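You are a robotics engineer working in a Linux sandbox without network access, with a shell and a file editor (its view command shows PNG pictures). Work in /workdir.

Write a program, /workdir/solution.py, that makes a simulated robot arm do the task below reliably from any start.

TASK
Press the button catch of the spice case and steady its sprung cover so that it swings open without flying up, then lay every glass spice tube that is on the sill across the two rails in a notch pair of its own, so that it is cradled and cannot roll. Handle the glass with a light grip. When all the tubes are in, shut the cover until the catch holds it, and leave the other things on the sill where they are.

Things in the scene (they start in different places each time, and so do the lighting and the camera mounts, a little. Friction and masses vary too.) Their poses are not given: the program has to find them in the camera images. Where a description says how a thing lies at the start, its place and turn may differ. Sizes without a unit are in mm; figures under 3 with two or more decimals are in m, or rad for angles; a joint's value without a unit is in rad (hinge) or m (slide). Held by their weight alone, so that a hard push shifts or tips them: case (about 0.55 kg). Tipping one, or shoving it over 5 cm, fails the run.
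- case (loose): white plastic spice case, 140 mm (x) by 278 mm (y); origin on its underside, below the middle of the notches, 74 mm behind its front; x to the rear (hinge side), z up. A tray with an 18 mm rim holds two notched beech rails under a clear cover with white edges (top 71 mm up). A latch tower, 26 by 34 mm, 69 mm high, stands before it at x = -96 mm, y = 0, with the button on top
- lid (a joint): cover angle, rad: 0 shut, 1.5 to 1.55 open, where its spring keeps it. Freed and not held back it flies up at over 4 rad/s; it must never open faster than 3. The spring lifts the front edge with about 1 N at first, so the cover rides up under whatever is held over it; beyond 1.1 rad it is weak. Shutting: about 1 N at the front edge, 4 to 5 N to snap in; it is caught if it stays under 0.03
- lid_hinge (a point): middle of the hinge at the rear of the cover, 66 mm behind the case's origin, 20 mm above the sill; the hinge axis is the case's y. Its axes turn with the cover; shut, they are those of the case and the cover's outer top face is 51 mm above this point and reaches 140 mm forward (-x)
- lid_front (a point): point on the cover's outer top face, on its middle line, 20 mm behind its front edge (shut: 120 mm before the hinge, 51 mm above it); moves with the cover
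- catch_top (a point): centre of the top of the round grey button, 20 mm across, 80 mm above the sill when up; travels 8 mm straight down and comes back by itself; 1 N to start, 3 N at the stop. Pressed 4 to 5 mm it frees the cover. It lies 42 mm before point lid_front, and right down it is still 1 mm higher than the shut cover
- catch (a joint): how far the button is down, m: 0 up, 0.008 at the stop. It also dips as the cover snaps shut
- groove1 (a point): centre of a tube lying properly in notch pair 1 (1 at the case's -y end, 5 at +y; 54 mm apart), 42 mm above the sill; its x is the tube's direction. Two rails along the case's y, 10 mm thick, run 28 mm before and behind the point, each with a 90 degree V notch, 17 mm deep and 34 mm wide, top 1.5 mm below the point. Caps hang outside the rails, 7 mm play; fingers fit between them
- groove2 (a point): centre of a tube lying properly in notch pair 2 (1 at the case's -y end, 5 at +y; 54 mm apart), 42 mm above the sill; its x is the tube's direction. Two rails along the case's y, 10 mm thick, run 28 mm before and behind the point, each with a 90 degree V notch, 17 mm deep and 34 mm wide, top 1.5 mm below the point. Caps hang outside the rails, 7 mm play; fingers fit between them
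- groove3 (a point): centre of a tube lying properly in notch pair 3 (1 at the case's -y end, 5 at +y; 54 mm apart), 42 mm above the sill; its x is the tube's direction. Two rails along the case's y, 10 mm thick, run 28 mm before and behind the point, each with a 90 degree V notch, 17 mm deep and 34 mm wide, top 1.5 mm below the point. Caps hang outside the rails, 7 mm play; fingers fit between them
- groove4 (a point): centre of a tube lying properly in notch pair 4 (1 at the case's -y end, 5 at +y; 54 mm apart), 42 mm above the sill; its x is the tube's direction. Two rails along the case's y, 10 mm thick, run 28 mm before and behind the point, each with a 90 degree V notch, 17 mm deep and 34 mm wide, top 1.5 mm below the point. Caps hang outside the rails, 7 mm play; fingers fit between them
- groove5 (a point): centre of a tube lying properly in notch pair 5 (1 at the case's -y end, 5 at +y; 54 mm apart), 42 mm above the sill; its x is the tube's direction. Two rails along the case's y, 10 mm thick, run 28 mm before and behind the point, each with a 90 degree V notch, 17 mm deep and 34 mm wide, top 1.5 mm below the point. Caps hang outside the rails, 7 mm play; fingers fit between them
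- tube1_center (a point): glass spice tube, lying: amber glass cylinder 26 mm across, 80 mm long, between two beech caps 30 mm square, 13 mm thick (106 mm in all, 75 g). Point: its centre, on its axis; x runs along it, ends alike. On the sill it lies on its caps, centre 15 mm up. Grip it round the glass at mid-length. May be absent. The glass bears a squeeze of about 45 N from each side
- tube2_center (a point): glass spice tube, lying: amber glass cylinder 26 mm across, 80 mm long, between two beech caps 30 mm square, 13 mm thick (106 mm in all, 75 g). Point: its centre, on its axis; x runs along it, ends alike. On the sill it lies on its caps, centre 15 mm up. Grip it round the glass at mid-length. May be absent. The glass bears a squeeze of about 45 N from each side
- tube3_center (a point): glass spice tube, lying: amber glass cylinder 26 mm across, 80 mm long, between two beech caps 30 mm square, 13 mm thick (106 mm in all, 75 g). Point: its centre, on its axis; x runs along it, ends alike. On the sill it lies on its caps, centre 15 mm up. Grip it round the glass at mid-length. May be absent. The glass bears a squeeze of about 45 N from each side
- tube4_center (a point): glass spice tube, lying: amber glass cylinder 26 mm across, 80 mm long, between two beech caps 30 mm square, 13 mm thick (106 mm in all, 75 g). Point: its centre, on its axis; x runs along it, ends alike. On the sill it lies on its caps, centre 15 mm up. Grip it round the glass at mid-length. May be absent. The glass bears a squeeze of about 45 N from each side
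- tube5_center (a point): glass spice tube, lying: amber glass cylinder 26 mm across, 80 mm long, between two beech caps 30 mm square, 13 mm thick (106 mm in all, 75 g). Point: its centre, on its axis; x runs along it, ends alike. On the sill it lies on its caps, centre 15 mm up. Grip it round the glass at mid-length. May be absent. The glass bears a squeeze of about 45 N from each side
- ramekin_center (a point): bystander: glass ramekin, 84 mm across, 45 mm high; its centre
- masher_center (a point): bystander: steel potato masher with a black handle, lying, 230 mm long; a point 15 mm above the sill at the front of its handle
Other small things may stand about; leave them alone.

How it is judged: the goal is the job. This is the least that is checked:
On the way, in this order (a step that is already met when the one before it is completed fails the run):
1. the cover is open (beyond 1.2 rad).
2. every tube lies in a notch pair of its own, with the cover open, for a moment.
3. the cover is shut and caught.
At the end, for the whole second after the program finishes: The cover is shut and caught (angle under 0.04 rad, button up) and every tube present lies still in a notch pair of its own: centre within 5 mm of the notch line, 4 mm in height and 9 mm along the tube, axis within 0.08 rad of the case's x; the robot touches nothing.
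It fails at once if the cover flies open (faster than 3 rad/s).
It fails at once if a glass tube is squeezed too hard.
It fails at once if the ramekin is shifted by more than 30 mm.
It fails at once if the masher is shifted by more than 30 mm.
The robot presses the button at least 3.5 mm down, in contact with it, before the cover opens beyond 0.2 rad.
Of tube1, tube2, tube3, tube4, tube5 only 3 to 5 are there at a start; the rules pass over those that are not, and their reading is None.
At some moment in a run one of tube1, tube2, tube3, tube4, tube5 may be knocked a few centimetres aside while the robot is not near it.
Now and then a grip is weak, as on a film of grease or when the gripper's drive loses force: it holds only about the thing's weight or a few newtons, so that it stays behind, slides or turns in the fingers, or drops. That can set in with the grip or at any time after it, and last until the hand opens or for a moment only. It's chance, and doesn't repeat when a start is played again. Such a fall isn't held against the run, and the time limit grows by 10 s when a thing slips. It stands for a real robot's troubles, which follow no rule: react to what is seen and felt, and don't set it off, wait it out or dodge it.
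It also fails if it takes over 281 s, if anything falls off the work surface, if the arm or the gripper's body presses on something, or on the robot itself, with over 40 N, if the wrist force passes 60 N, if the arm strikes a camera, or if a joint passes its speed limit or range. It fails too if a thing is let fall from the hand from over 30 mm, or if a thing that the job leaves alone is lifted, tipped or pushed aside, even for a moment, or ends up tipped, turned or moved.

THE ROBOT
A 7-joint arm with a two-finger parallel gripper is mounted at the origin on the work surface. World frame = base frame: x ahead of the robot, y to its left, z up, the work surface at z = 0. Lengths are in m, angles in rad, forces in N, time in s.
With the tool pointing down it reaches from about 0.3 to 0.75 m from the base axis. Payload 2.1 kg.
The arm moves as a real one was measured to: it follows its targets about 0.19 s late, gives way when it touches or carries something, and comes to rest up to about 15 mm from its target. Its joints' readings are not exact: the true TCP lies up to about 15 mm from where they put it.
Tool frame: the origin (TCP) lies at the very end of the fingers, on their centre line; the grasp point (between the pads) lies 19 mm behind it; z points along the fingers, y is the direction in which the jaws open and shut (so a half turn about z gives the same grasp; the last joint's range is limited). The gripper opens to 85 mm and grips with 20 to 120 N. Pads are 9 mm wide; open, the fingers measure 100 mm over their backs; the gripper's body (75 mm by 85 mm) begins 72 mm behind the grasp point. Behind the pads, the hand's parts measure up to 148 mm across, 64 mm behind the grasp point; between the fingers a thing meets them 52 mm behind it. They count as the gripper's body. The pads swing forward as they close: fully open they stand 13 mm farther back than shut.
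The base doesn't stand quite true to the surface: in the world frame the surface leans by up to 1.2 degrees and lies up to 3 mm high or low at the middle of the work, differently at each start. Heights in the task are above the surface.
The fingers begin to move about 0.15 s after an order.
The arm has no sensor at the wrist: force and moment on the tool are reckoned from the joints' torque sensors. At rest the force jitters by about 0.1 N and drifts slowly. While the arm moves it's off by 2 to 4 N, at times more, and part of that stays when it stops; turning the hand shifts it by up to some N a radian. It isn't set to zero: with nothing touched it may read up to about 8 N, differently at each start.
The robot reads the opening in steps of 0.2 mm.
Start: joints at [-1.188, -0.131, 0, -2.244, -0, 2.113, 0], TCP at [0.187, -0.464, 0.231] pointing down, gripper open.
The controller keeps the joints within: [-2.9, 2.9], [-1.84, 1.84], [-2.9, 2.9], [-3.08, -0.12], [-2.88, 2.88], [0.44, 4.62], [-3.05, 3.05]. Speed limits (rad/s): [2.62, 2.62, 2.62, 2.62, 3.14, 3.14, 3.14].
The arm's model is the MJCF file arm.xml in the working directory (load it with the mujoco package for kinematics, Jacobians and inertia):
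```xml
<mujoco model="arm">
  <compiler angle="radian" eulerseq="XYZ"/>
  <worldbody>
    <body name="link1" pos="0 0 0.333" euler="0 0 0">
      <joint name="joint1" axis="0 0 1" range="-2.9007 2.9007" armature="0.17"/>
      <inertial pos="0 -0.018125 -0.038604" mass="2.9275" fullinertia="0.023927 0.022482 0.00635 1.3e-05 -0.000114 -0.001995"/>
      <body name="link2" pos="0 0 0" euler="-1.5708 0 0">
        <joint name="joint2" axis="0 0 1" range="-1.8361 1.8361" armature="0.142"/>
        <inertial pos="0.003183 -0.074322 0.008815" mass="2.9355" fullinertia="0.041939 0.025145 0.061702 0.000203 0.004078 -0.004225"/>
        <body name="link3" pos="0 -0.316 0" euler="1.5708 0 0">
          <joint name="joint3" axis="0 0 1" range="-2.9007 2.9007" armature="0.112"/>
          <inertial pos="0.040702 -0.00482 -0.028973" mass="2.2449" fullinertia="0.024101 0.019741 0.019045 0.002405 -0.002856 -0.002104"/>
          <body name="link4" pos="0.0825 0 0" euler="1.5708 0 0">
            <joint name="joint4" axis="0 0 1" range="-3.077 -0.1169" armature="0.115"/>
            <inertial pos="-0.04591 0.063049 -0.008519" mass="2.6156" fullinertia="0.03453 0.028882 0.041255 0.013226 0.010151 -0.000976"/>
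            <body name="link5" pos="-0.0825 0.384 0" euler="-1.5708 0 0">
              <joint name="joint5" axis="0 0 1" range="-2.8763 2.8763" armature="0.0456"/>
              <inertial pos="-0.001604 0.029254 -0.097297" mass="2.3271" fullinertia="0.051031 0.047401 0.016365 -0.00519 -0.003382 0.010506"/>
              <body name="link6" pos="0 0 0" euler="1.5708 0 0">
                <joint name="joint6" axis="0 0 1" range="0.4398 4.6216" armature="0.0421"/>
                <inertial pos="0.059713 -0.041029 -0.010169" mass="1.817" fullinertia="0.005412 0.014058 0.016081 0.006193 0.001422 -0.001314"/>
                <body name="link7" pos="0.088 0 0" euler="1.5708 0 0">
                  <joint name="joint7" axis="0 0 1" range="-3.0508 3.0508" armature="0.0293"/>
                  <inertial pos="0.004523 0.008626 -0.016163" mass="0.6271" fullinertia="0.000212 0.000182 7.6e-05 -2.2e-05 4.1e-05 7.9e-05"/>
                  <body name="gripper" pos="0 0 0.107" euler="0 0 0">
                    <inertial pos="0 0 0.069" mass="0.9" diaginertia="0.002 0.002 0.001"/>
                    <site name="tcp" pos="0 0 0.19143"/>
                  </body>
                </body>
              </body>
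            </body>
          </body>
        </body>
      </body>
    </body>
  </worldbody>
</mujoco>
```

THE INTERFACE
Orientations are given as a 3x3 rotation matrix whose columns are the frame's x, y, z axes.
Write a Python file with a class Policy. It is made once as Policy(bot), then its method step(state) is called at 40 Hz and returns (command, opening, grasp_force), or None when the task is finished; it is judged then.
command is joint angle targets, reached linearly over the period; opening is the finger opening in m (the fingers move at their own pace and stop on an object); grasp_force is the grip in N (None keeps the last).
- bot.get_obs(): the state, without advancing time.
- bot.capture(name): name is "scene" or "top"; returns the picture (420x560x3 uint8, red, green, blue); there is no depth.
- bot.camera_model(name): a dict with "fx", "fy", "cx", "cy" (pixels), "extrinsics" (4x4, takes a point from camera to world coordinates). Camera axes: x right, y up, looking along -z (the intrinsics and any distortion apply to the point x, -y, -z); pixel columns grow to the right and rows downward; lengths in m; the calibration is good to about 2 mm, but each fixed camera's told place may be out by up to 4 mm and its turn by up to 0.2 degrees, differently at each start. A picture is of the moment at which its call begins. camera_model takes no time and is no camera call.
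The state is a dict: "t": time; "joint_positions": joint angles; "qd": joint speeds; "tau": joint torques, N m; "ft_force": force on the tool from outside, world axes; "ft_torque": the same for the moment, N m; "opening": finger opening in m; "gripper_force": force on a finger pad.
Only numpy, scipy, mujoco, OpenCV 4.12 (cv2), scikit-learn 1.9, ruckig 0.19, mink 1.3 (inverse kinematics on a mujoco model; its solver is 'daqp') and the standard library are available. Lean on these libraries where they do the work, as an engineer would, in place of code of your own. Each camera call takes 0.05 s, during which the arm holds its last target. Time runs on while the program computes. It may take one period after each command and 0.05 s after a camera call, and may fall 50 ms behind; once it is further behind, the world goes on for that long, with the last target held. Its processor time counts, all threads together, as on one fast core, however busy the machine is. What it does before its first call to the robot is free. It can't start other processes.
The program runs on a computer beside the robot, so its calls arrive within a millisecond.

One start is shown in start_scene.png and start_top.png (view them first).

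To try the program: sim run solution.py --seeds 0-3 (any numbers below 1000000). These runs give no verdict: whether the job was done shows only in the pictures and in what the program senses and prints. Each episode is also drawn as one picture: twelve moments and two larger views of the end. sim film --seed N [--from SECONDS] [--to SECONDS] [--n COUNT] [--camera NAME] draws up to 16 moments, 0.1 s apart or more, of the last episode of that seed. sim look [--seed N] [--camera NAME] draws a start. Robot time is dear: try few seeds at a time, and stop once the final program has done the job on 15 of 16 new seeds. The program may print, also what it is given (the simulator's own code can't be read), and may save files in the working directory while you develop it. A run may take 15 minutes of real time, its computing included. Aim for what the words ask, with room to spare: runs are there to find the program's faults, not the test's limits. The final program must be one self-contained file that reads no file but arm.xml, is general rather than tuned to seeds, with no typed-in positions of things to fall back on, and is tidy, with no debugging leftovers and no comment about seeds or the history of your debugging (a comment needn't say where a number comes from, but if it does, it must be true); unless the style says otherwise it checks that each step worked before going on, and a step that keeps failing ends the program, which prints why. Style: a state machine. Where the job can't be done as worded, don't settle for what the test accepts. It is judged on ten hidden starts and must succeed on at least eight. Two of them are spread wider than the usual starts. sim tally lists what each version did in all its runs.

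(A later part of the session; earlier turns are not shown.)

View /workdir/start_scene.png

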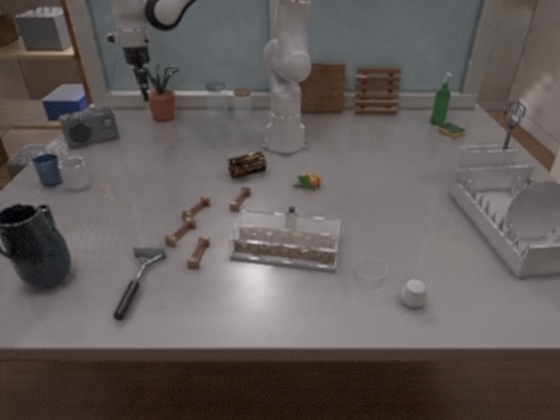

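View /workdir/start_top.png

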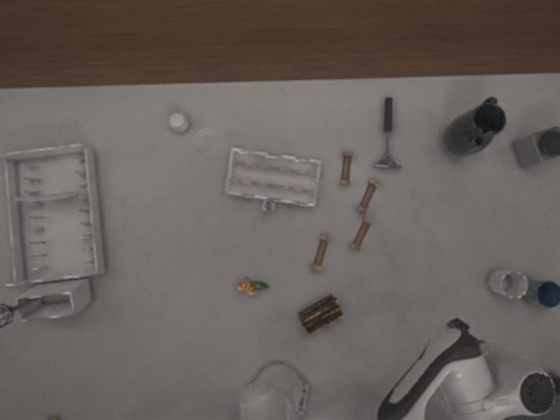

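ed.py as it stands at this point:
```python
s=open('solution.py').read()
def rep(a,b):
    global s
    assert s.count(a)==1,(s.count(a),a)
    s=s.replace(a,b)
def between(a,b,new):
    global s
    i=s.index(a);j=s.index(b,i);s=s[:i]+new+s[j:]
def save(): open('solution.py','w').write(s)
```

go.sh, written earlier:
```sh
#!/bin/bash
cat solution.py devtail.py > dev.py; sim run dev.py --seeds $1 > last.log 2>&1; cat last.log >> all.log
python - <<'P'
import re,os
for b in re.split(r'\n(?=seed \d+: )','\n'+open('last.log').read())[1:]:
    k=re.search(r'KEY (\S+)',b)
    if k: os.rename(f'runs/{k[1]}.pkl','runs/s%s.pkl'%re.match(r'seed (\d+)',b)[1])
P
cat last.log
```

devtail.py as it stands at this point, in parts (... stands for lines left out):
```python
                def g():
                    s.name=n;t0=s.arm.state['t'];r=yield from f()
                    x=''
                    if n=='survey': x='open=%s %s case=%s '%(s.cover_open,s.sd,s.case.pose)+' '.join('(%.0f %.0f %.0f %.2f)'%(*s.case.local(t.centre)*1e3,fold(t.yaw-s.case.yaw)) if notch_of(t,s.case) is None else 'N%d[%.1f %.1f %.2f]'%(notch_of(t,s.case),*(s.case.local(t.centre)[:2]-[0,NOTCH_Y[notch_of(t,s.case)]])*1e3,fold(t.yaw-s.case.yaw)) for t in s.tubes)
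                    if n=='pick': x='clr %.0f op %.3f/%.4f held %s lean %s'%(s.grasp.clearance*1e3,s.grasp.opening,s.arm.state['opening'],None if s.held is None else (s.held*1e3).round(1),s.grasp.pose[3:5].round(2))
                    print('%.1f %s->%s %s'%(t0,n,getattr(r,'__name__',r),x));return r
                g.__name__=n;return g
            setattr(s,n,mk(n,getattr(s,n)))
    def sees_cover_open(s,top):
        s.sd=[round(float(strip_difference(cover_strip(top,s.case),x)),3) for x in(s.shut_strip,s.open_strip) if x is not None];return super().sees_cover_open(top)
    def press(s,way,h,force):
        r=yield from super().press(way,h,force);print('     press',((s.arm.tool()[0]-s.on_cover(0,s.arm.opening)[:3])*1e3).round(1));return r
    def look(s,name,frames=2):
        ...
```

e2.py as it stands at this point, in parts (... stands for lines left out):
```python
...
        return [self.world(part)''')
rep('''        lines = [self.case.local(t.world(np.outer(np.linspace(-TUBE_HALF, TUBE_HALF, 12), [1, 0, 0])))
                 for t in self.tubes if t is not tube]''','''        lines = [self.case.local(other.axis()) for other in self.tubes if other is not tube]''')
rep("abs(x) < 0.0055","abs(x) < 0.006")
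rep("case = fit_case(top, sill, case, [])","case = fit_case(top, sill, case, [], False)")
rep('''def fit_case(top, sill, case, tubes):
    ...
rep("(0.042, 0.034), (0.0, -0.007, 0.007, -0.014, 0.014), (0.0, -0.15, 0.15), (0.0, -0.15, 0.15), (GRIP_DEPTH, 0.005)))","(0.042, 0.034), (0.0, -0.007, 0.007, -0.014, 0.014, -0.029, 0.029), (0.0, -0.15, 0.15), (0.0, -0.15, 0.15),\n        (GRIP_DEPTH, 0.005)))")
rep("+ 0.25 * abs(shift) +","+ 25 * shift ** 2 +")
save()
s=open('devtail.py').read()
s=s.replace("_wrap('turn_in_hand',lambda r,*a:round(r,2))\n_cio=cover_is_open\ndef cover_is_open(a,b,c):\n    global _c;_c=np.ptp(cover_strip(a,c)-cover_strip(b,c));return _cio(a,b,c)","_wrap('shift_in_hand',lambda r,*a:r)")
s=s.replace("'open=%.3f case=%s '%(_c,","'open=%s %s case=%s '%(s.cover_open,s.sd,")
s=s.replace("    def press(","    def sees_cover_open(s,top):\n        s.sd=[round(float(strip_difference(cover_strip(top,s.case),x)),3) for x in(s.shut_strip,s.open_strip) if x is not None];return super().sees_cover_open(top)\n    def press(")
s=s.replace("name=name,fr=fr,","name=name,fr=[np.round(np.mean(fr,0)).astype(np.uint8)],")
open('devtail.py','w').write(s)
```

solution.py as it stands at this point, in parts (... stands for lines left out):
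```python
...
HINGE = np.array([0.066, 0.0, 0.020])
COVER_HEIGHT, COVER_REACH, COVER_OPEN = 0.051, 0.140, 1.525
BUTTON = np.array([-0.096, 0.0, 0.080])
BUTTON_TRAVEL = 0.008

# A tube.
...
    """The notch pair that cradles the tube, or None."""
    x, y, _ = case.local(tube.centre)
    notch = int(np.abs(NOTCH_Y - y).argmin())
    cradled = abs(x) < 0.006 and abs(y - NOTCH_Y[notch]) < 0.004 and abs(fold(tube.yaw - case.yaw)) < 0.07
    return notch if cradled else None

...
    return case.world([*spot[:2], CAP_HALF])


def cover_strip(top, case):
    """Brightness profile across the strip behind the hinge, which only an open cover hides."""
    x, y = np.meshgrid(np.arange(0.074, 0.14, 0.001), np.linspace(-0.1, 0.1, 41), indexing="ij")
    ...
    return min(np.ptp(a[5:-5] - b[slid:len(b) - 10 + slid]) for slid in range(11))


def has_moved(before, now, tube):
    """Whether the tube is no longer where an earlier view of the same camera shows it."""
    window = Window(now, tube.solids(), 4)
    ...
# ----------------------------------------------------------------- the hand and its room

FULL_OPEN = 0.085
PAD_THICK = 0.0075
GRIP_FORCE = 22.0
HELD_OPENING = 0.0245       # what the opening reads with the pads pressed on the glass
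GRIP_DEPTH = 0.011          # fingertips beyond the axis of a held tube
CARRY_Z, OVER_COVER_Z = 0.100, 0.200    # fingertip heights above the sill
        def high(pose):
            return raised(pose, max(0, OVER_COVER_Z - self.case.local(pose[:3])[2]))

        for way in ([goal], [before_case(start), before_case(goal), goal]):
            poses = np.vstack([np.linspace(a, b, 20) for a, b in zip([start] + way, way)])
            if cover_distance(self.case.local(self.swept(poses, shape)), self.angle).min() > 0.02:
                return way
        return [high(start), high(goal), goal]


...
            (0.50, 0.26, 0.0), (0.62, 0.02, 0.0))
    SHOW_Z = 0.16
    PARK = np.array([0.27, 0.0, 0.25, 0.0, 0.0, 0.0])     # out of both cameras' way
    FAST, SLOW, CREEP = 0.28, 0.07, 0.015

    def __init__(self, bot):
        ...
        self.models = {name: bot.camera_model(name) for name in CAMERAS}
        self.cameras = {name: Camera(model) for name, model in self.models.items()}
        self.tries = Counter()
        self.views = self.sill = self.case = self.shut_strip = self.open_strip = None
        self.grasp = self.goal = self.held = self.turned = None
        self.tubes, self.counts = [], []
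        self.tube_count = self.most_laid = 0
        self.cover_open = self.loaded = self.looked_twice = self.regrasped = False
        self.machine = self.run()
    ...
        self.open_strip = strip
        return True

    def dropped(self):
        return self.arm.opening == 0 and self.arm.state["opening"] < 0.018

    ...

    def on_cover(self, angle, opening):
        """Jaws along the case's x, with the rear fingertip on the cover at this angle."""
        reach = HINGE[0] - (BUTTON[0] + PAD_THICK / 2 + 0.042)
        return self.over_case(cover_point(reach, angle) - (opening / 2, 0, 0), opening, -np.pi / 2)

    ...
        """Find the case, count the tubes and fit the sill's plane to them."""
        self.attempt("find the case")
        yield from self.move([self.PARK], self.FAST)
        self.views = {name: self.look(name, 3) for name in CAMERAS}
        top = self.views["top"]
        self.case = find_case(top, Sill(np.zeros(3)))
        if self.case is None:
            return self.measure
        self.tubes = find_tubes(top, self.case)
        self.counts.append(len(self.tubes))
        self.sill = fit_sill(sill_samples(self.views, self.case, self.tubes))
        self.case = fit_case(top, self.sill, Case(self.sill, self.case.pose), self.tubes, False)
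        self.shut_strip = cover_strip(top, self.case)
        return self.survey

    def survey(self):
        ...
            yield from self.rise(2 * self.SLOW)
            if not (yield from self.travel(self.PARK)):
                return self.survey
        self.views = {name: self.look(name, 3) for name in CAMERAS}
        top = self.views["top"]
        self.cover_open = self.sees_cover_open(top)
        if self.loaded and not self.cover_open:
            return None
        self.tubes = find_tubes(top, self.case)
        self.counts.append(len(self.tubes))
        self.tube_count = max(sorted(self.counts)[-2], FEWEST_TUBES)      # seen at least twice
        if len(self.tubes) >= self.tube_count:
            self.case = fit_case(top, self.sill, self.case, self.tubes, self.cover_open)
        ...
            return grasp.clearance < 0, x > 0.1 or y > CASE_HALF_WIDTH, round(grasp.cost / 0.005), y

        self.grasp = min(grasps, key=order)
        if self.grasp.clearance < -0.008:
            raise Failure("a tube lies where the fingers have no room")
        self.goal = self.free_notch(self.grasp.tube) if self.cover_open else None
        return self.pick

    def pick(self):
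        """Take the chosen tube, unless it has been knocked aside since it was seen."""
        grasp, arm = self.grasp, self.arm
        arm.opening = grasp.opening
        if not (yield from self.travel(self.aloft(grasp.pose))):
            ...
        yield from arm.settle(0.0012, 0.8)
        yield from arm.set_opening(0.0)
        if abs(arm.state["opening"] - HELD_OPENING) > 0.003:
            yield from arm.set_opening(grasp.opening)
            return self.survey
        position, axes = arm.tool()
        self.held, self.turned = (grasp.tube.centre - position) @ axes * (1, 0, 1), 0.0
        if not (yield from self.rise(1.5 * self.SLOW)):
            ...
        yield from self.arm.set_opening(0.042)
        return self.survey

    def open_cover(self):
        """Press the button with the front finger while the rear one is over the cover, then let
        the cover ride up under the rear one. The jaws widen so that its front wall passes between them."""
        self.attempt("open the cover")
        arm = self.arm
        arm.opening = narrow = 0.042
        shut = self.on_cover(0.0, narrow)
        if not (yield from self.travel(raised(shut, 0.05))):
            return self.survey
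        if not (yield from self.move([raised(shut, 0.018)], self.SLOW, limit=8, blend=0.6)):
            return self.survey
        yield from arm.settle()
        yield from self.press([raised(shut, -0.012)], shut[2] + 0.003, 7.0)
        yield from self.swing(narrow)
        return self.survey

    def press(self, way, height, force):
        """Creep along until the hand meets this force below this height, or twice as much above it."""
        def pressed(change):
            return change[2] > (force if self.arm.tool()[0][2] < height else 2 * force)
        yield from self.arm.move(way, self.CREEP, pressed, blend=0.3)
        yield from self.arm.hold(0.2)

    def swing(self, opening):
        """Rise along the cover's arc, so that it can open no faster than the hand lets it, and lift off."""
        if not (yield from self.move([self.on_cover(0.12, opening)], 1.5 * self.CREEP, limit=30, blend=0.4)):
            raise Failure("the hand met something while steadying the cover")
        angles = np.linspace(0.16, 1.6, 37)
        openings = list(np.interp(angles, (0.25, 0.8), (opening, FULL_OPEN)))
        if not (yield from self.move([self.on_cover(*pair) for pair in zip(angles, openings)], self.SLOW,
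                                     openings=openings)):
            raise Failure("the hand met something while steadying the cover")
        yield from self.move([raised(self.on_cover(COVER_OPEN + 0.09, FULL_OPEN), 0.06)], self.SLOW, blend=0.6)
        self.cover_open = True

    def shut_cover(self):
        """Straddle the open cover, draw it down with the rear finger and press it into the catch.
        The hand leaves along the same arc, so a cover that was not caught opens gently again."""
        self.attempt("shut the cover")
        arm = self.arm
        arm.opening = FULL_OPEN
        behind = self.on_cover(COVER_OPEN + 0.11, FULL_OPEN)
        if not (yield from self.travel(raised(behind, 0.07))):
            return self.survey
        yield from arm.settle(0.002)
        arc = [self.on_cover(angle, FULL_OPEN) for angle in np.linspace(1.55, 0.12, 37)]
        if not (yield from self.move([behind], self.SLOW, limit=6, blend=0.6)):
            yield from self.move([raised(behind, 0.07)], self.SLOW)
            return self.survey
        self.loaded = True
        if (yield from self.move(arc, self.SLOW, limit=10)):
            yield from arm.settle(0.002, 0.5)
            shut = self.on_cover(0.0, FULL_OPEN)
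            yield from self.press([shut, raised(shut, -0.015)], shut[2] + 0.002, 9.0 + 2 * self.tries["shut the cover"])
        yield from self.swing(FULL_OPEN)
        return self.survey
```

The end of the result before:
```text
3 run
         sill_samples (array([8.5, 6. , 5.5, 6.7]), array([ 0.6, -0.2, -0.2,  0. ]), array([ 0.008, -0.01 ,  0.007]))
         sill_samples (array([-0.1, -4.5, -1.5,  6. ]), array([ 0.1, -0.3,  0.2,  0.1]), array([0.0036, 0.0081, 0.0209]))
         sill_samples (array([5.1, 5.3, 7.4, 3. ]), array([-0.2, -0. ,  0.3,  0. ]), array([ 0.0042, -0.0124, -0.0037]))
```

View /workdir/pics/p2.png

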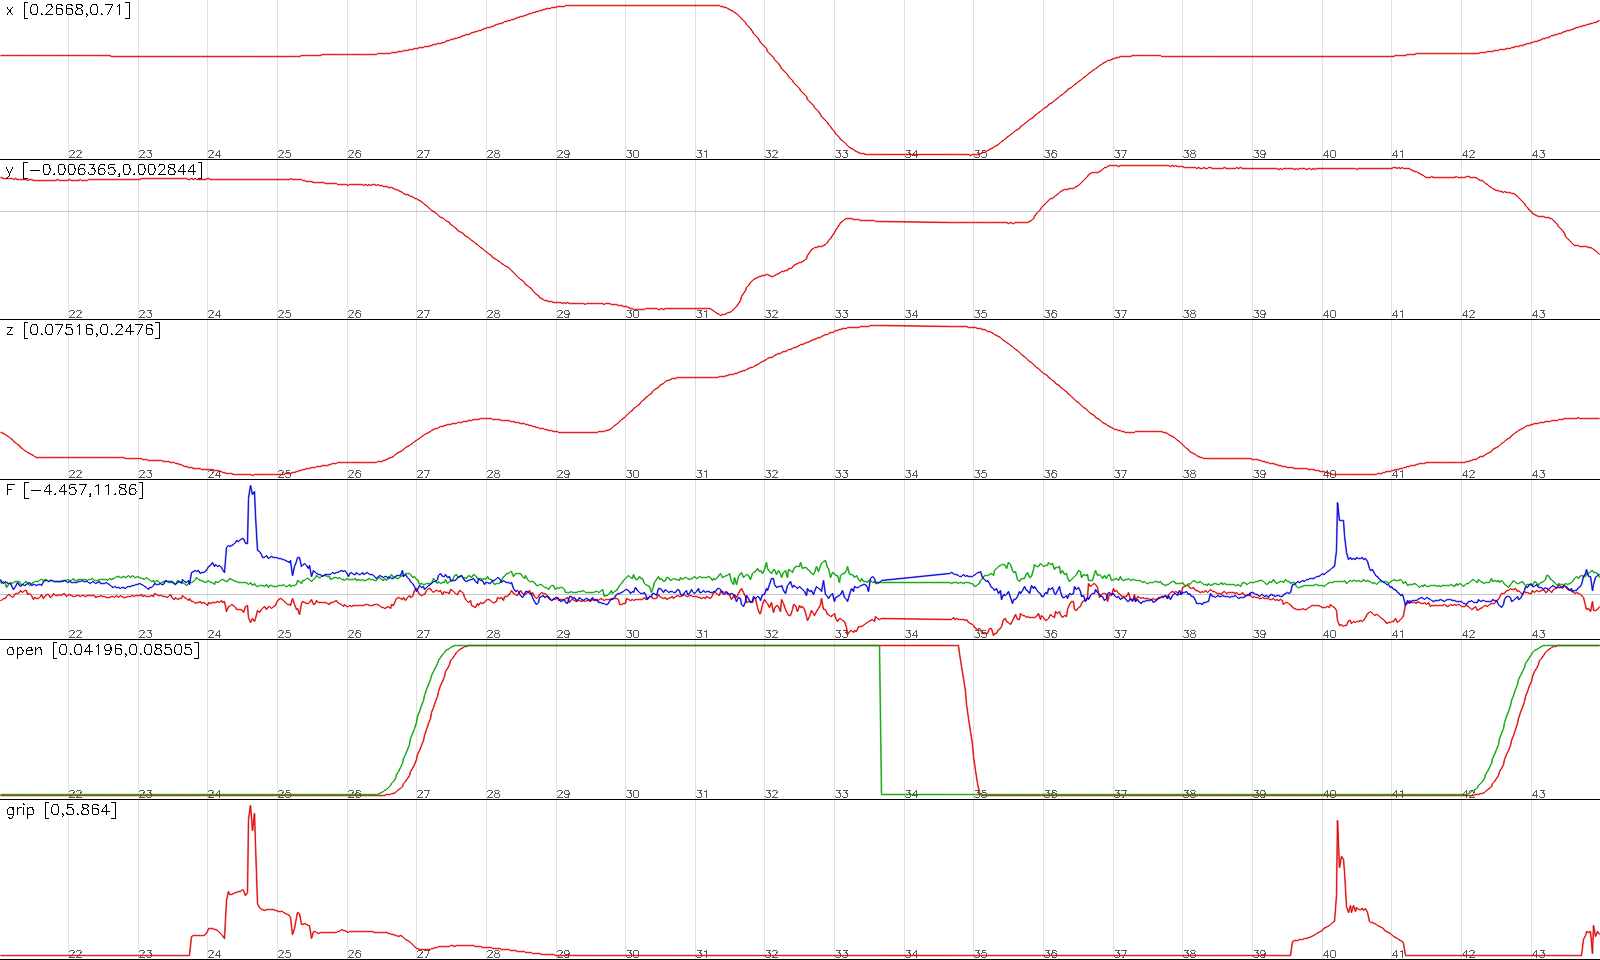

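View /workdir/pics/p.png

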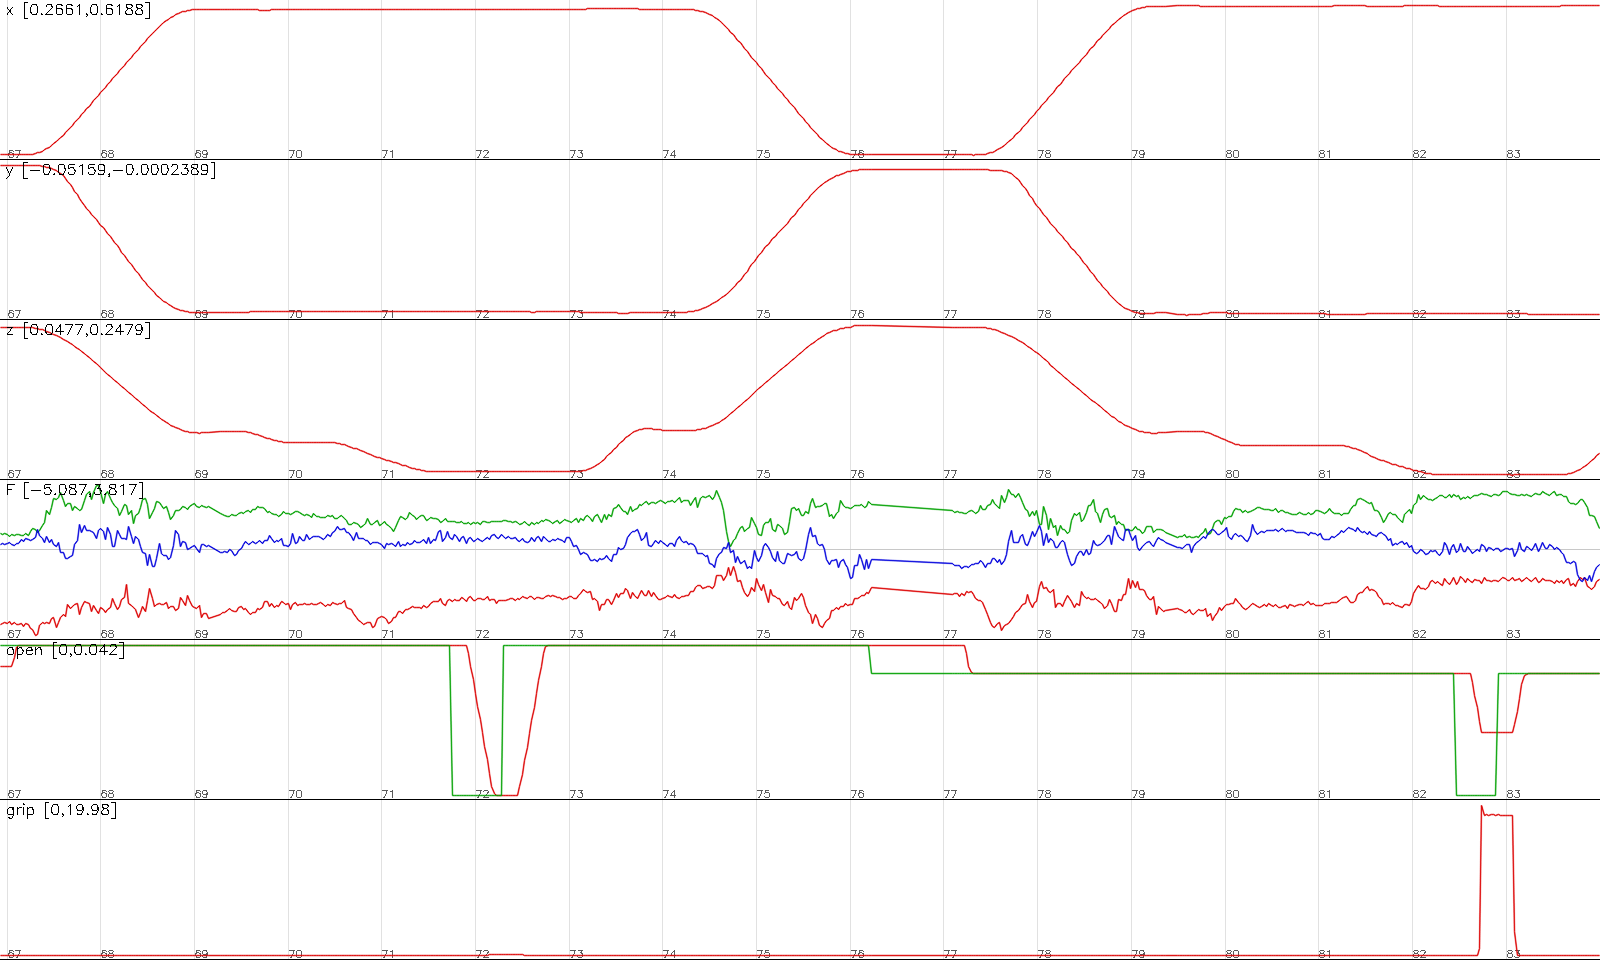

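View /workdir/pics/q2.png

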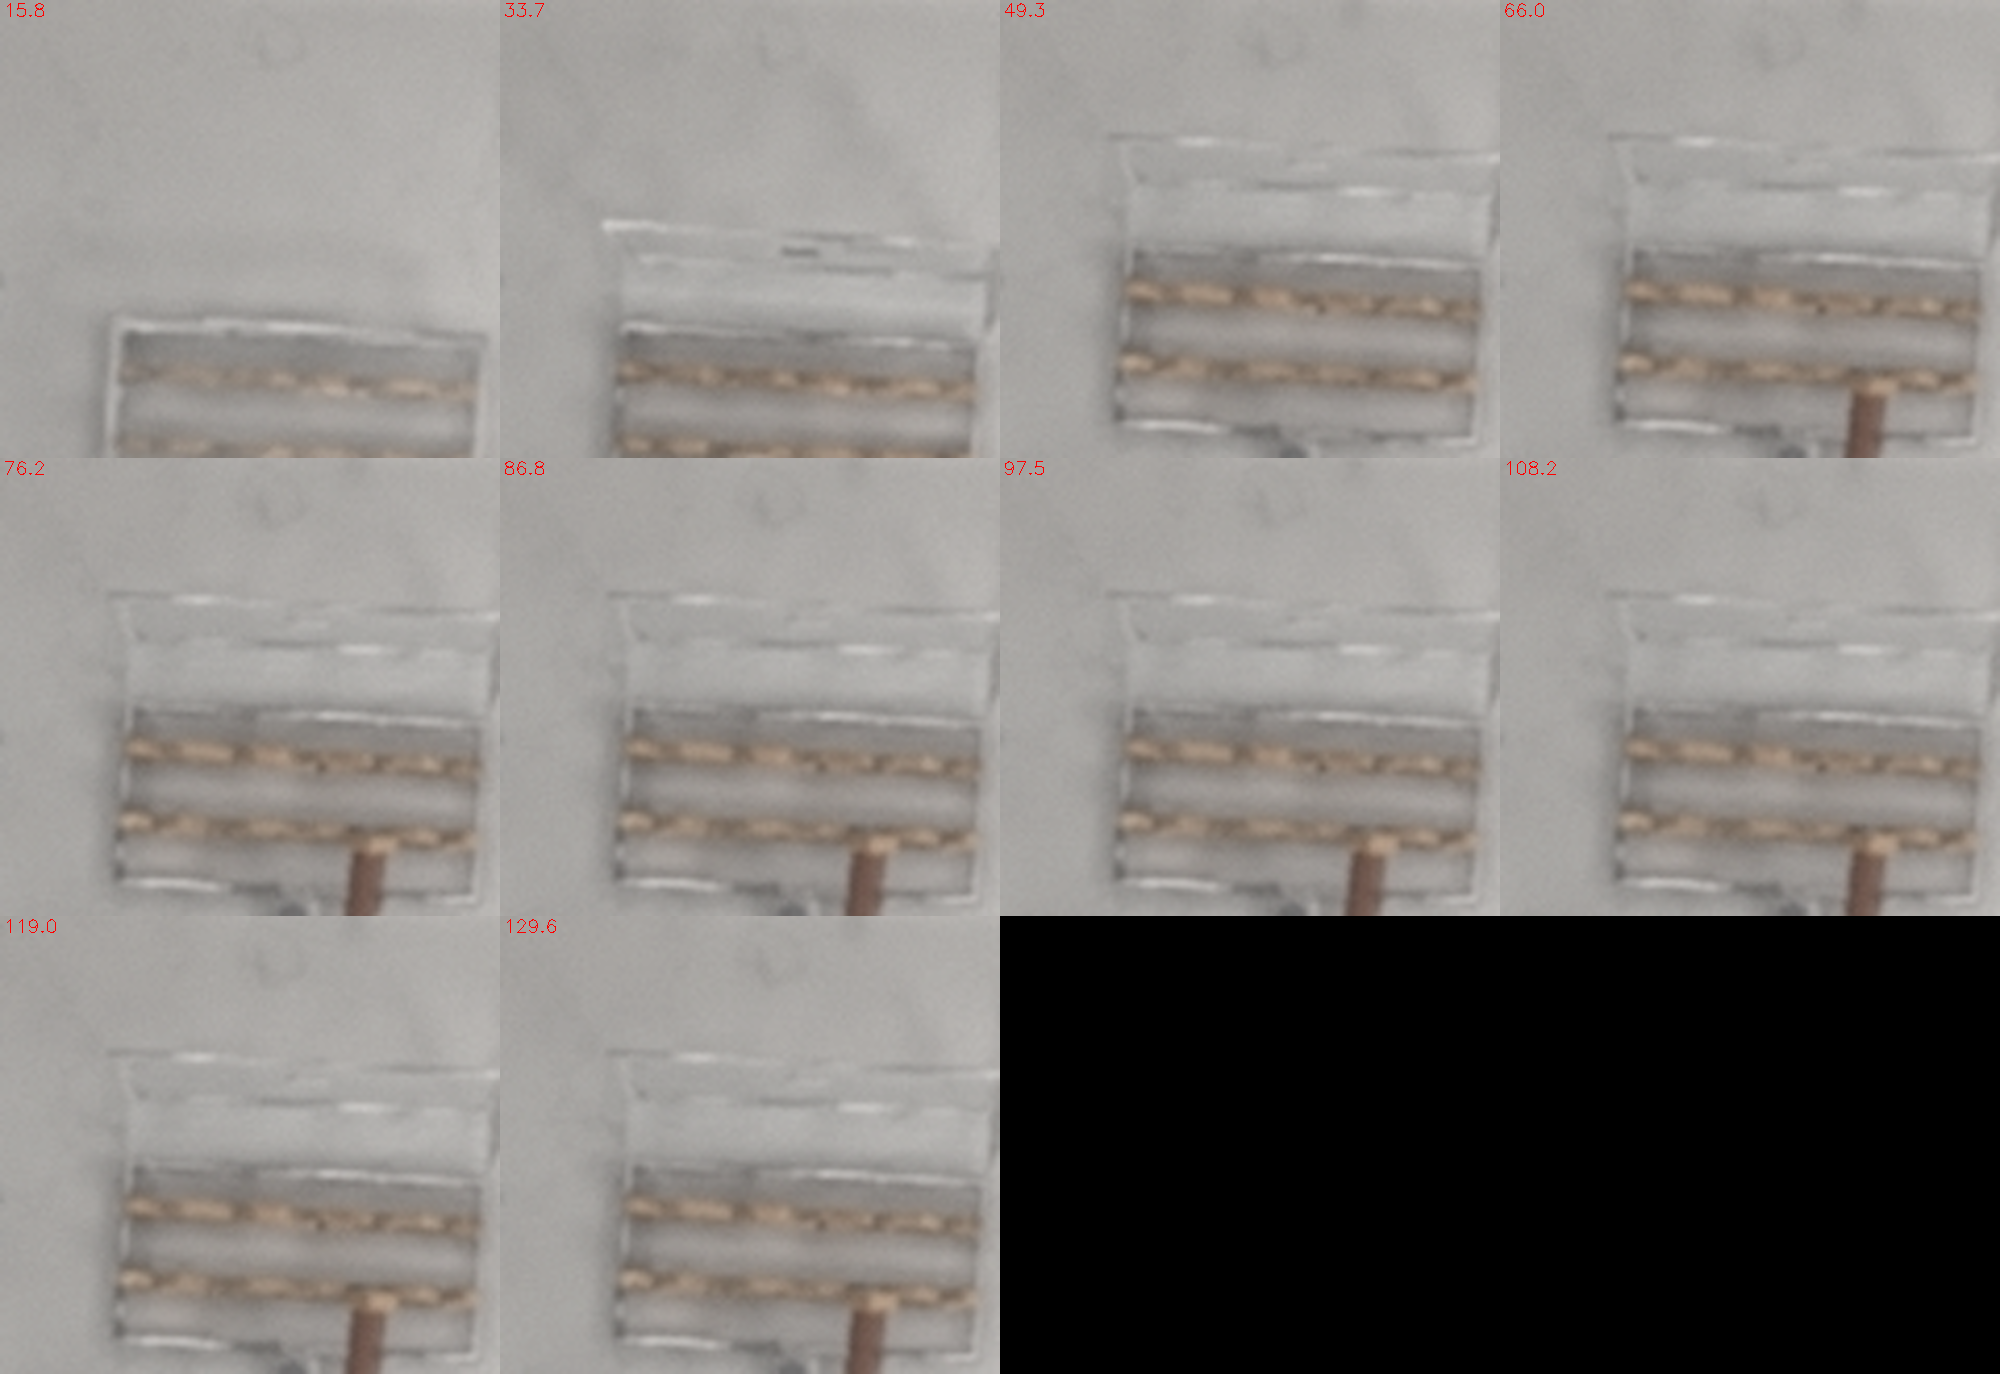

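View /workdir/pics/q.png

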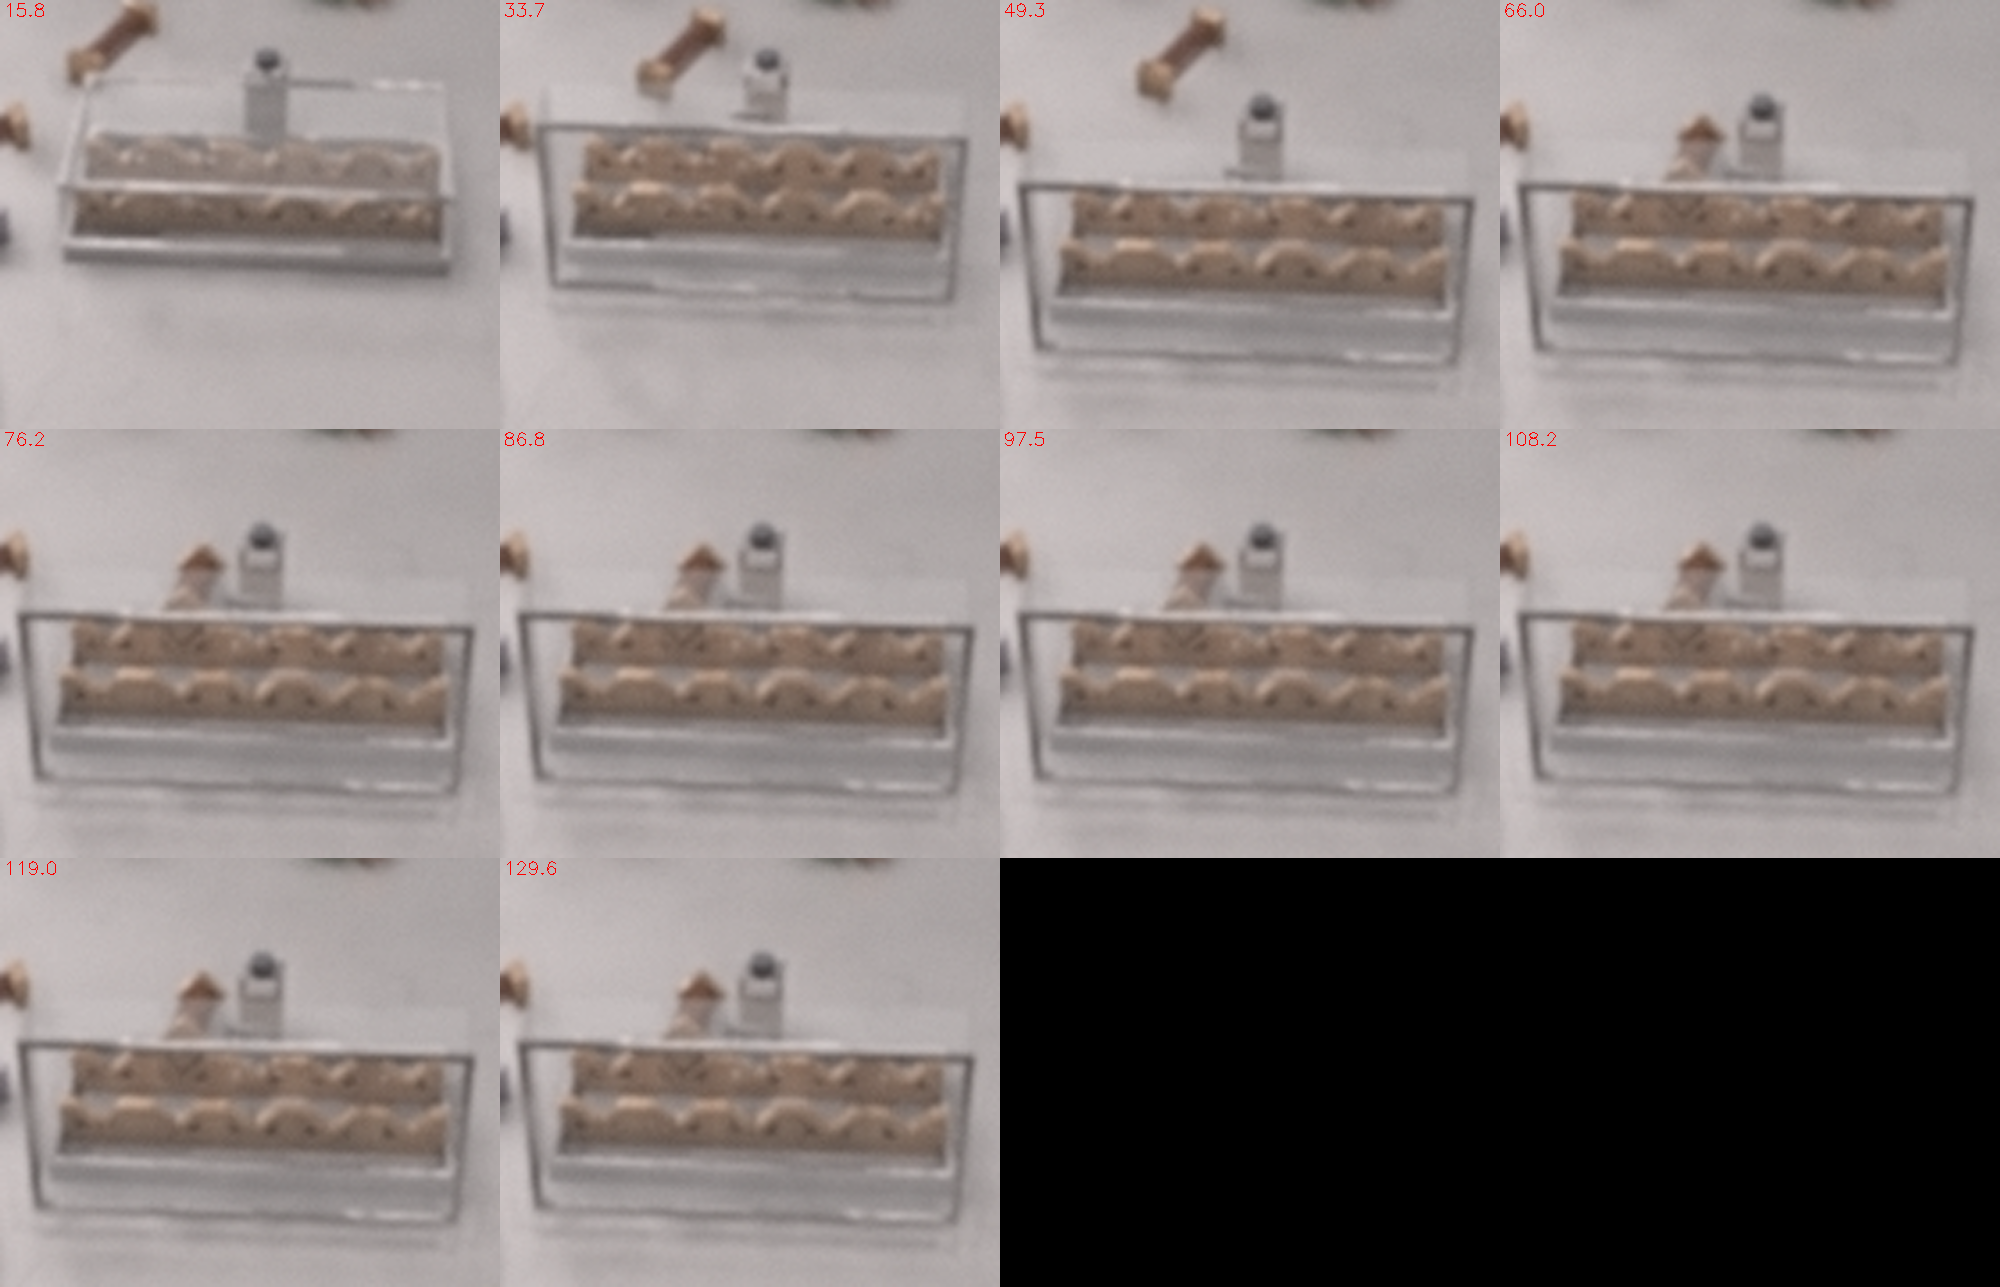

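```bash
cd /workdir; cat > e6.py <<'E'
from ed import *
between("def cover_strip","def has_moved","")
between("    def sees_cover_open","    def dropped","")
rep(" = self.shut_strip = self.open_strip = None"," = self.samples = None")
rep("        self.shut_strip = cover_strip(top, self.case)\n","")
rep("        self.sill = fit_sill(sill_samples(self.views, self.case, self.tubes))\n","        self.samples = sill_samples(self.views, self.case, self.tubes)\n        self.sill = fit_sill(self.samples)\n")
rep('''        self.views = {name: self.look(name, 3) for name in CAMERAS}
        top = self.views["top"]
        self.cover_open = self.sees_cover_open(top)
        if self.loaded and not self.cover_open:
            return None
''','''        if self.loaded and not self.cover_open:
            return None
        self.views = {name: self.look(name, 3) for name in CAMERAS}
        top = self.views["top"]
''')
rep('''        for way in ([goal], [before_case(start), before_case(goal), goal]):
            poses = np.vstack([np.linspace(a, b, 20) for a, b in zip([start] + way, way)])
            if cover_distance(self.case.local(self.swept(poses, shape)), self.angle).min() > 0.02:
                return way
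''','''        def room(poses):
            return cover_distance(self.case.local(self.swept(poses, shape)), self.angle).min()

        enough = min(0.02, room([start, goal]) - 0.002)
        for way in ([goal], [before_case(start), before_case(goal), goal]):
            if room(np.vstack([np.linspace(a, b, 20) for a, b in zip([start] + way, way)])) > enough:
                return way
''')
rep("abs(x) < 0.006","abs(x) < 0.0055")
i=s.index("    def open_cover(self)")
import ed
ed.s=ed.s[:ed.s.index("    def open_cover(self)")]+'''    def open_cover(self):
        """Press the button with the front finger while the rear one is over the cover, then let
        the cover ride up under the rear one."""
        self.attempt("open the cover")
        arm = self.arm
        arm.opening = PRESS_OPENING
        shut = self.on_cover(0.0, PRESS_OPENING)
        if not (yield from self.travel(raised(shut, 0.05))):
            return self.survey
        if not (yield from self.move([raised(shut, 0.02)], self.SLOW, limit=8, blend=0.6)):
            return self.survey
        yield from arm.settle()
        yield from self.press([raised(shut, -0.012)], shut[2] + 0.004, 7.0)
        touched = self.case.world(BUTTON * (1, 1, 0)) + (arm.tool()[0][2] - shut[2] - BUTTON_STOP_ABOVE_COVER) * UP
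        yield from self.swing()
        if self.cover_open:
            # The button's stop tells the case's height better than the pictures of its rails did.
            self.sill = fit_sill(np.vstack([self.samples[:-1], touched, touched]))
            self.case = Case(self.sill, self.case.pose)
        return self.survey

    def shut_cover(self):
        """Straddle the open cover, draw it down with the rear finger and press it into the catch.
        The hand leaves along the same arc, so a cover that was not caught opens gently again."""
        self.attempt("shut the cover")
        arm = self.arm
        arm.opening = FULL_OPEN
        behind = self.on_cover(COVER_OPEN + 0.11, FULL_OPEN)
        if not (yield from self.travel(raised(behind, 0.07))):
            return self.survey
        yield from arm.settle(0.002, 0.6)
        if not (yield from self.move([behind], self.SLOW, limit=6, blend=0.6)):
            yield from self.move([raised(behind, 0.07)], self.SLOW)
            return self.survey
        arc = [self.on_cover(angle, FULL_OPEN) for angle in self.ARC[::-1]]
        if not (yield from self.move(arc, self.SLOW, limit=10)):
            reached = np.argmin([np.linalg.norm(pose[:3] - arm.pose[:3]) for pose in arc])
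            yield from self.move(arc[reached::-1] + [raised(behind, 0.07)], self.SLOW)
            return self.survey
        yield from arm.settle(0.002, 0.5)
        shut = self.on_cover(0.0, FULL_OPEN)
        if not (yield from self.press([shut, raised(shut, -0.015)], shut[2] + 0.002,
                                      9.0 + 2 * self.tries["shut the cover"])):
            raise Failure("the finger did not meet the cover")
        yield from self.swing()
        self.loaded = not self.cover_open
        return self.survey

    def press(self, way, height, force):
        """Creep along until the hand meets this force below this height, or twice as much above it.
        Returns whether it did."""
        def pressed(change):
            return change[2] > (force if self.arm.tool()[0][2] < height else 2 * force)

        met_nothing = yield from self.arm.move(way, self.CREEP, pressed, blend=0.3)
        yield from self.arm.hold(0.2)
        return not met_nothing

    def swing(self):
        """Rise along the cover's arc, so that it can open no faster than the hand lets it, and lift
        off. A free cover is felt pushing on the rear pad; the jaws widen to pass its front wall."""
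        arm = self.arm
        if not (yield from self.move([self.on_cover(self.ARC[0], arm.opening)], 1.5 * self.CREEP, limit=30, blend=0.4)):
            raise Failure("the hand met something while steadying the cover")
        pushes = []
        for _ in range(8):
            yield from arm.hold(DT)
            pushes.append(arm.state["gripper_force"])
        self.cover_open = np.median(pushes) > 0.12
        openings = list(np.interp(self.ARC, (0.25, 0.8), (arm.opening, FULL_OPEN)))
        arc = [self.on_cover(angle, opening) for angle, opening in zip(self.ARC, openings)]
        if not (yield from self.move(arc, self.SLOW, openings=openings)):
            raise Failure("the hand met something while steadying the cover")
        yield from self.move([raised(arc[-1], 0.06)], 1.5 * self.SLOW, blend=0.6)
'''
rep("    FAST, SLOW","    ARC = np.linspace(0.13, 1.61, 38)                     # cover angles that the rear finger follows\n    FAST, SLOW")
rep("BUTTON_TRAVEL = 0.008","BUTTON_STOP_ABOVE_COVER = 0.001")
rep("PAD_THICK = 0.0075\n","PAD_THICK = 0.0075\nPRESS_OPENING = 0.042       # one finger on the button, the other on the cover\n")
rep("PAD_THICK / 2 + 0.042)","PAD_THICK / 2 + PRESS_OPENING)")
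rep('''        if self.grasp.clearance < -0.008:
            raise Failure("a tube lies where the fingers have no room")
''','''        if self.grasp.clearance < -0.008:
            raise Failure("a tube lies where the fingers have no room")
        if self.case.local(self.grasp.tube.centre)[2] > CAP_HALF + 0.008:
            # The height of a propped-up tube is only inferred: reach deeper after each miss.
            deeper = 0.004 * min(self.misses, 2)
            self.grasp.pose[2] -= deeper
            self.grasp.tube.centre[2] -= deeper
''')
rep('''            yield from arm.set_opening(grasp.opening)
            return self.survey
        position''','''            self.misses += 1
            yield from arm.set_opening(grasp.opening)
            return self.survey
        self.misses = 0
        position''')
rep("self.tube_count = self.most_laid = 0","self.tube_count = self.most_laid = self.misses = 0")
save()
for f in('devtail.py','devtail_inject.py'):
    t=open(f).read()
    i=t.index("    def sees_cover_open");j=t.index("    def press(")
    t=t[:i]+"    def swing(s):\n        n=len(s.log);yield from super().swing();L=np.array(s.log[n:]);print('     pad',L[20::20,8].round(2))\n"+t[j:]
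    t=t.replace("'open=%s %s case=%s '%(s.cover_open,s.sd,","'open=%s case=%s '%(s.cover_open,")
    open(f,'w').write(t)
E
python e6.py; cp devtail.py devtail0.py; cp devtail_inject.py devtail.py; ./go.sh 6,1 | grep -v "shift_in\|fit_hand\|sill_s"; cp devtail0.py devtail.py; sim tally | tail -4
```

```text
seed 6: ran (165.15 s, 5.2 s of it while the program computed)
  peaks (forces smoothed over 0.04 s; joint_speed as a share of its limit): {'wrist_N': 11.78, 'joint_speed': 0.6}
  printed:
    0.0 calibrate->measure 
    13.2 measure->survey 
    15.5 survey->open_cover open=False case=[ 0.6284 -0.0017 -0.0483] (-159 -327 15 -0.97) (-205 -137 15 -0.41) (-59 -239 15 -1.16)
         press [ 0.1 -0.  -0.8]
         pad [1.66 0.88 0.92 0.83 0.24 0.36 0.27 0.11 0.   0.   0.   0.  ]
    15.5 open_cover->survey 
    31.0 survey->pick open=True case=[ 0.6287 -0.0009 -0.0475] (-191 -77 15 -0.42) (-160 -327 15 -0.98) (-59 -239 15 -1.16)
    33.7 pick->lay clr 48 op 0.042/0.0242 held [ -0.6   0.  -11. ] lean [0. 0.]
       INJECT 46.1333 [-0.029 -0.054  0.096]
    41.3 lay->survey 
    46.6 survey->pick open=True case=[ 0.6287 -0.0005 -0.0483] (-160 -328 15 -0.97) (-59 -240 15 -1.16) (-20 -53 45 0.02)
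    50.4 pick->lay clr 4 op 0.042/0.0242 held [ -6.8   0.  -11.5] lean [-0.   -0.17]
       INJECT 59.5833 [-0.12  -0.049  0.106]
    58.1 lay->survey 
    60.0 survey->pick open=True case=[ 0.6287 -0.0003 -0.0478] (-176 -38 15 0.95) (-160 -328 15 -0.97) (-60 -240 15 -1.16)
    62.7 pick->lay clr 41 op 0.042/0.0238 held [ -0.1  -0.  -10.7] lean [0. 0.]
       INJECT 75.8833 [-0.019 -0.053  0.084]
    71.5 lay->survey 
    76.3 survey->pick open=True case=[ 0.6288 -0.0003 -0.0475] (-160 -328 15 -0.98) (-60 -240 15 -1.16) (-6 -53 43 0.02)
    80.3 pick->lay clr 36 op 0.042/0.0242 held [ -0.3  -0.  -11.1] lean [-0.   -0.02]
    88.2 lay->survey 
    98.9 survey->pick open=True case=[ 0.6288 -0.0004 -0.047 ] (-160 -328 15 -0.98) (-60 -240 15 -1.16) N1[-0.5 1.0 0.02]
    101.0 pick->lay clr 75 op 0.042/0.0242 held [ -0.   -0.  -10.9] lean [0. 0.]
    109.3 lay->survey 
    119.3 survey->pick open=True case=[ 0.6289 -0.0006 -0.0453] (-161 -327 15 -0.98) N1[-0.7 1.2 0.01] N0[-1.5 0.4 -0.00]
    121.5 pick->lay clr 176 op 0.042/0.0242 held [ -0.3  -0.  -10.7] lean [0. 0.]
    130.8 lay->survey 
    141.3 survey->shut_cover open=True case=[ 0.6289 -0.0007 -0.0453] N0[-1.5 0.3 -0.00] N1[-1.0 1.1 0.01] N2[0.6 -0.1 -0.01]
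         press [-0.4  0.1 -0.5]
         pad [0. 0. 0. 0. 0. 0. 0. 0. 0. 0. 0. 0.]
    143.3 shut_cover->survey 
    161.1 survey->None open=False case=[ 0.6289 -0.0007 -0.0453] N0[-1.5 0.3 -0.00] N1[-1.0 1.1 0.01] N2[0.6 -0.1 -0.01]
    Done: 3 tubes lie in their notches and the cover is shut.
    KEY 1.38255
seed 1: ran (228.67 s, 9.07 s of it while the program computed)
  peaks (forces smoothed over 0.04 s; joint_speed as a share of its limit): {'wrist_N': 14.48, 'joint_speed': 0.6}
  printed:
    0.0 calibrate->measure 
    13.5 measure->survey 
    15.8 survey->pick open=False case=[0.538  0.0931 0.1801] (110 193 15 -0.04) (-108 -509 15 0.61) (42 -410 15 -1.47) (-149 -320 15 -0.55) (-93 -230 15 -0.62)
    15.8 pick->set_down clr 25 op 0.042/0.0242 held [ -0.1   0.  -10.3] lean [0. 0.]
    26.1 set_down->survey 
    31.2 survey->open_cover open=False case=[0.538  0.0931 0.1801] (-67 248 15 0.00) (-108 -509 15 0.61) (42 -410 15 -1.47) (-149 -320 15 -0.55) (-93 -230 15 -0.62)
         press [ 0.4 -0.1  0.5]
         pad [1.69 0.99 0.92 0.87 0.3  0.34 0.25 0.07 0.   0.   0.   0.  ]
    35.0 open_cover->survey 
    47.8 survey->pick open=True case=[0.5385 0.0923 0.1797] (-67 249 15 0.00) (-108 -508 15 0.61) (41 -409 15 -1.47) (-170 -254 15 -0.55) (-94 -230 15 -0.62)
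    50.3 pick->lay clr 12 op 0.042/0.0242 held [ -0.  -0. -11.] lean [0. 0.]
       INJECT 64.0917 [-0.028 -0.108  0.096]
    59.5 lay->survey 
    64.5 survey->pick open=True case=[0.5384 0.093  0.1786] (-67 248 15 0.00) (-169 -255 15 -0.55) (-108 -509 15 0.61) (42 -410 15 -1.47) (-20 -108 45 0.01)
    68.2 pick->lay clr 10 op 0.034/0.0242 held [ -7.1  -0.  -11.4] lean [ 0.03 -0.15]
       INJECT 77.2333 [-0.122 -0.102  0.106]
    75.7 lay->survey 
    77.7 survey->pick open=True case=[0.5385 0.0936 0.1808] (-150 -149 15 -1.54) (-67 247 15 0.00) (-109 -509 15 0.61) (41 -410 15 -1.47) (-170 -255 15 -0.55)
    80.6 pick->lay clr 62 op 0.042/0.0242 held [  0.1   0.  -10.8] lean [0. 0.]
       INJECT 94.8667 [-0.019 -0.108  0.084]
    90.2 lay->survey 
    95.3 survey->pick open=True case=[0.5384 0.0937 0.181 ] (-67 247 15 0.00) (-109 -509 15 0.61) (-170 -255 15 -0.55) (41 -411 15 -1.48) (-6 -107 43 0.00)
    99.0 pick->lay clr 15 op 0.034/0.0242 held [ -0.1  -0.  -11.5] lean [0. 0.]
    106.6 lay->survey 
    117.3 survey->pick open=True case=[0.5383 0.0947 0.1809] (-67 246 15 0.00) (-170 -256 15 -0.55) (-109 -510 15 0.61) (41 -412 15 -1.47) N0[-1.3 1.5 -0.01]
    119.2 pick->lay clr 118 op 0.042/0.0242 held [  0.    0.  -10.8] lean [0. 0.]
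    128.8 lay->survey 
    139.5 survey->pick open=True case=[0.5383 0.0947 0.1804] (-109 -510 15 0.61) (-170 -256 15 -0.55) (41 -412 15 -1.47) N0[-1.3 1.6 -0.00] N4[-0.7 2.2 -0.00]
    141.5 pick->lay clr 123 op 0.042/0.0242 held [ -0.2  -0.  -10.9] lean [0. 0.]
    150.7 lay->survey 
    160.9 survey->pick open=True case=[0.5383 0.0946 0.1801] (-109 -510 15 0.61) (41 -412 15 -1.47) N0[-0.8 1.8 -0.00] N1[-1.1 0.0 0.00] N4[-0.8 2.3 -0.00]
    162.8 pick->lay clr 83 op 0.042/0.0242 held [  0.   -0.  -10.7] lean [0. 0.]
    171.5 lay->survey 
    183.1 survey->pick open=True case=[0.5385 0.0946 0.1808] (-109 -510 15 0.61) N0[-1.0 1.8 -0.00] N2[-0.7 0.5 -0.01] N4[-0.9 2.3 -0.00] N1[-0.8 0.6 0.01]
    185.0 pick->lay clr 339 op 0.042/0.0242 held [  0.2   0.  -11. ] lean [0. 0.]
    193.6 lay->survey 
    205.6 survey->shut_cover open=True case=[0.5384 0.0946 0.1817] N0[-1.1 1.9 -0.00] N2[-0.5 1.2 -0.01] N4[-0.7 2.2 -0.00] N1[-0.9 0.6 0.00] N3[0.4 0.4 0.01]
         press [ 1.2  0.1 -0.6]
         pad [0. 0. 0. 0. 0. 0. 0. 0. 0. 0. 0. 0.]
    207.5 shut_cover->survey 
    224.9 survey->None open=False case=[0.5384 0.0946 0.1817] N0[-1.1 1.9 -0.00] N2[-0.5 1.2 -0.01] N4[-0.7 2.2 -0.00] N1[-0.9 0.6 0.00] N3[0.4 0.4 0.01]
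    Done: 5 tubes lie in their notches and the cover is shut.
    KEY 1.38851
seed 1 drawn, picture: /workdir/pics/film_42_1.png
seed 6 drawn, picture: /workdir/pics/film_42_6.png
2 run
version 7, dev.py: 4 runs, on seeds 1,5,12,15; peak wrist force 14 N, highest fall 0 mm, largest shift of a thing to be left alone 0 mm
version 8, dev.py: 3 runs, on seeds 6-7,9; peak wrist force 15 N, highest fall 144 mm, largest shift of a thing to be left alone 29 mm
version 9, dev.py: 2 runs, on seeds 1,6; peak wrist force 14 N, highest fall 57 mm, largest shift of a thing to be left alone 0 mm
The program as it stands hasn't run.
```

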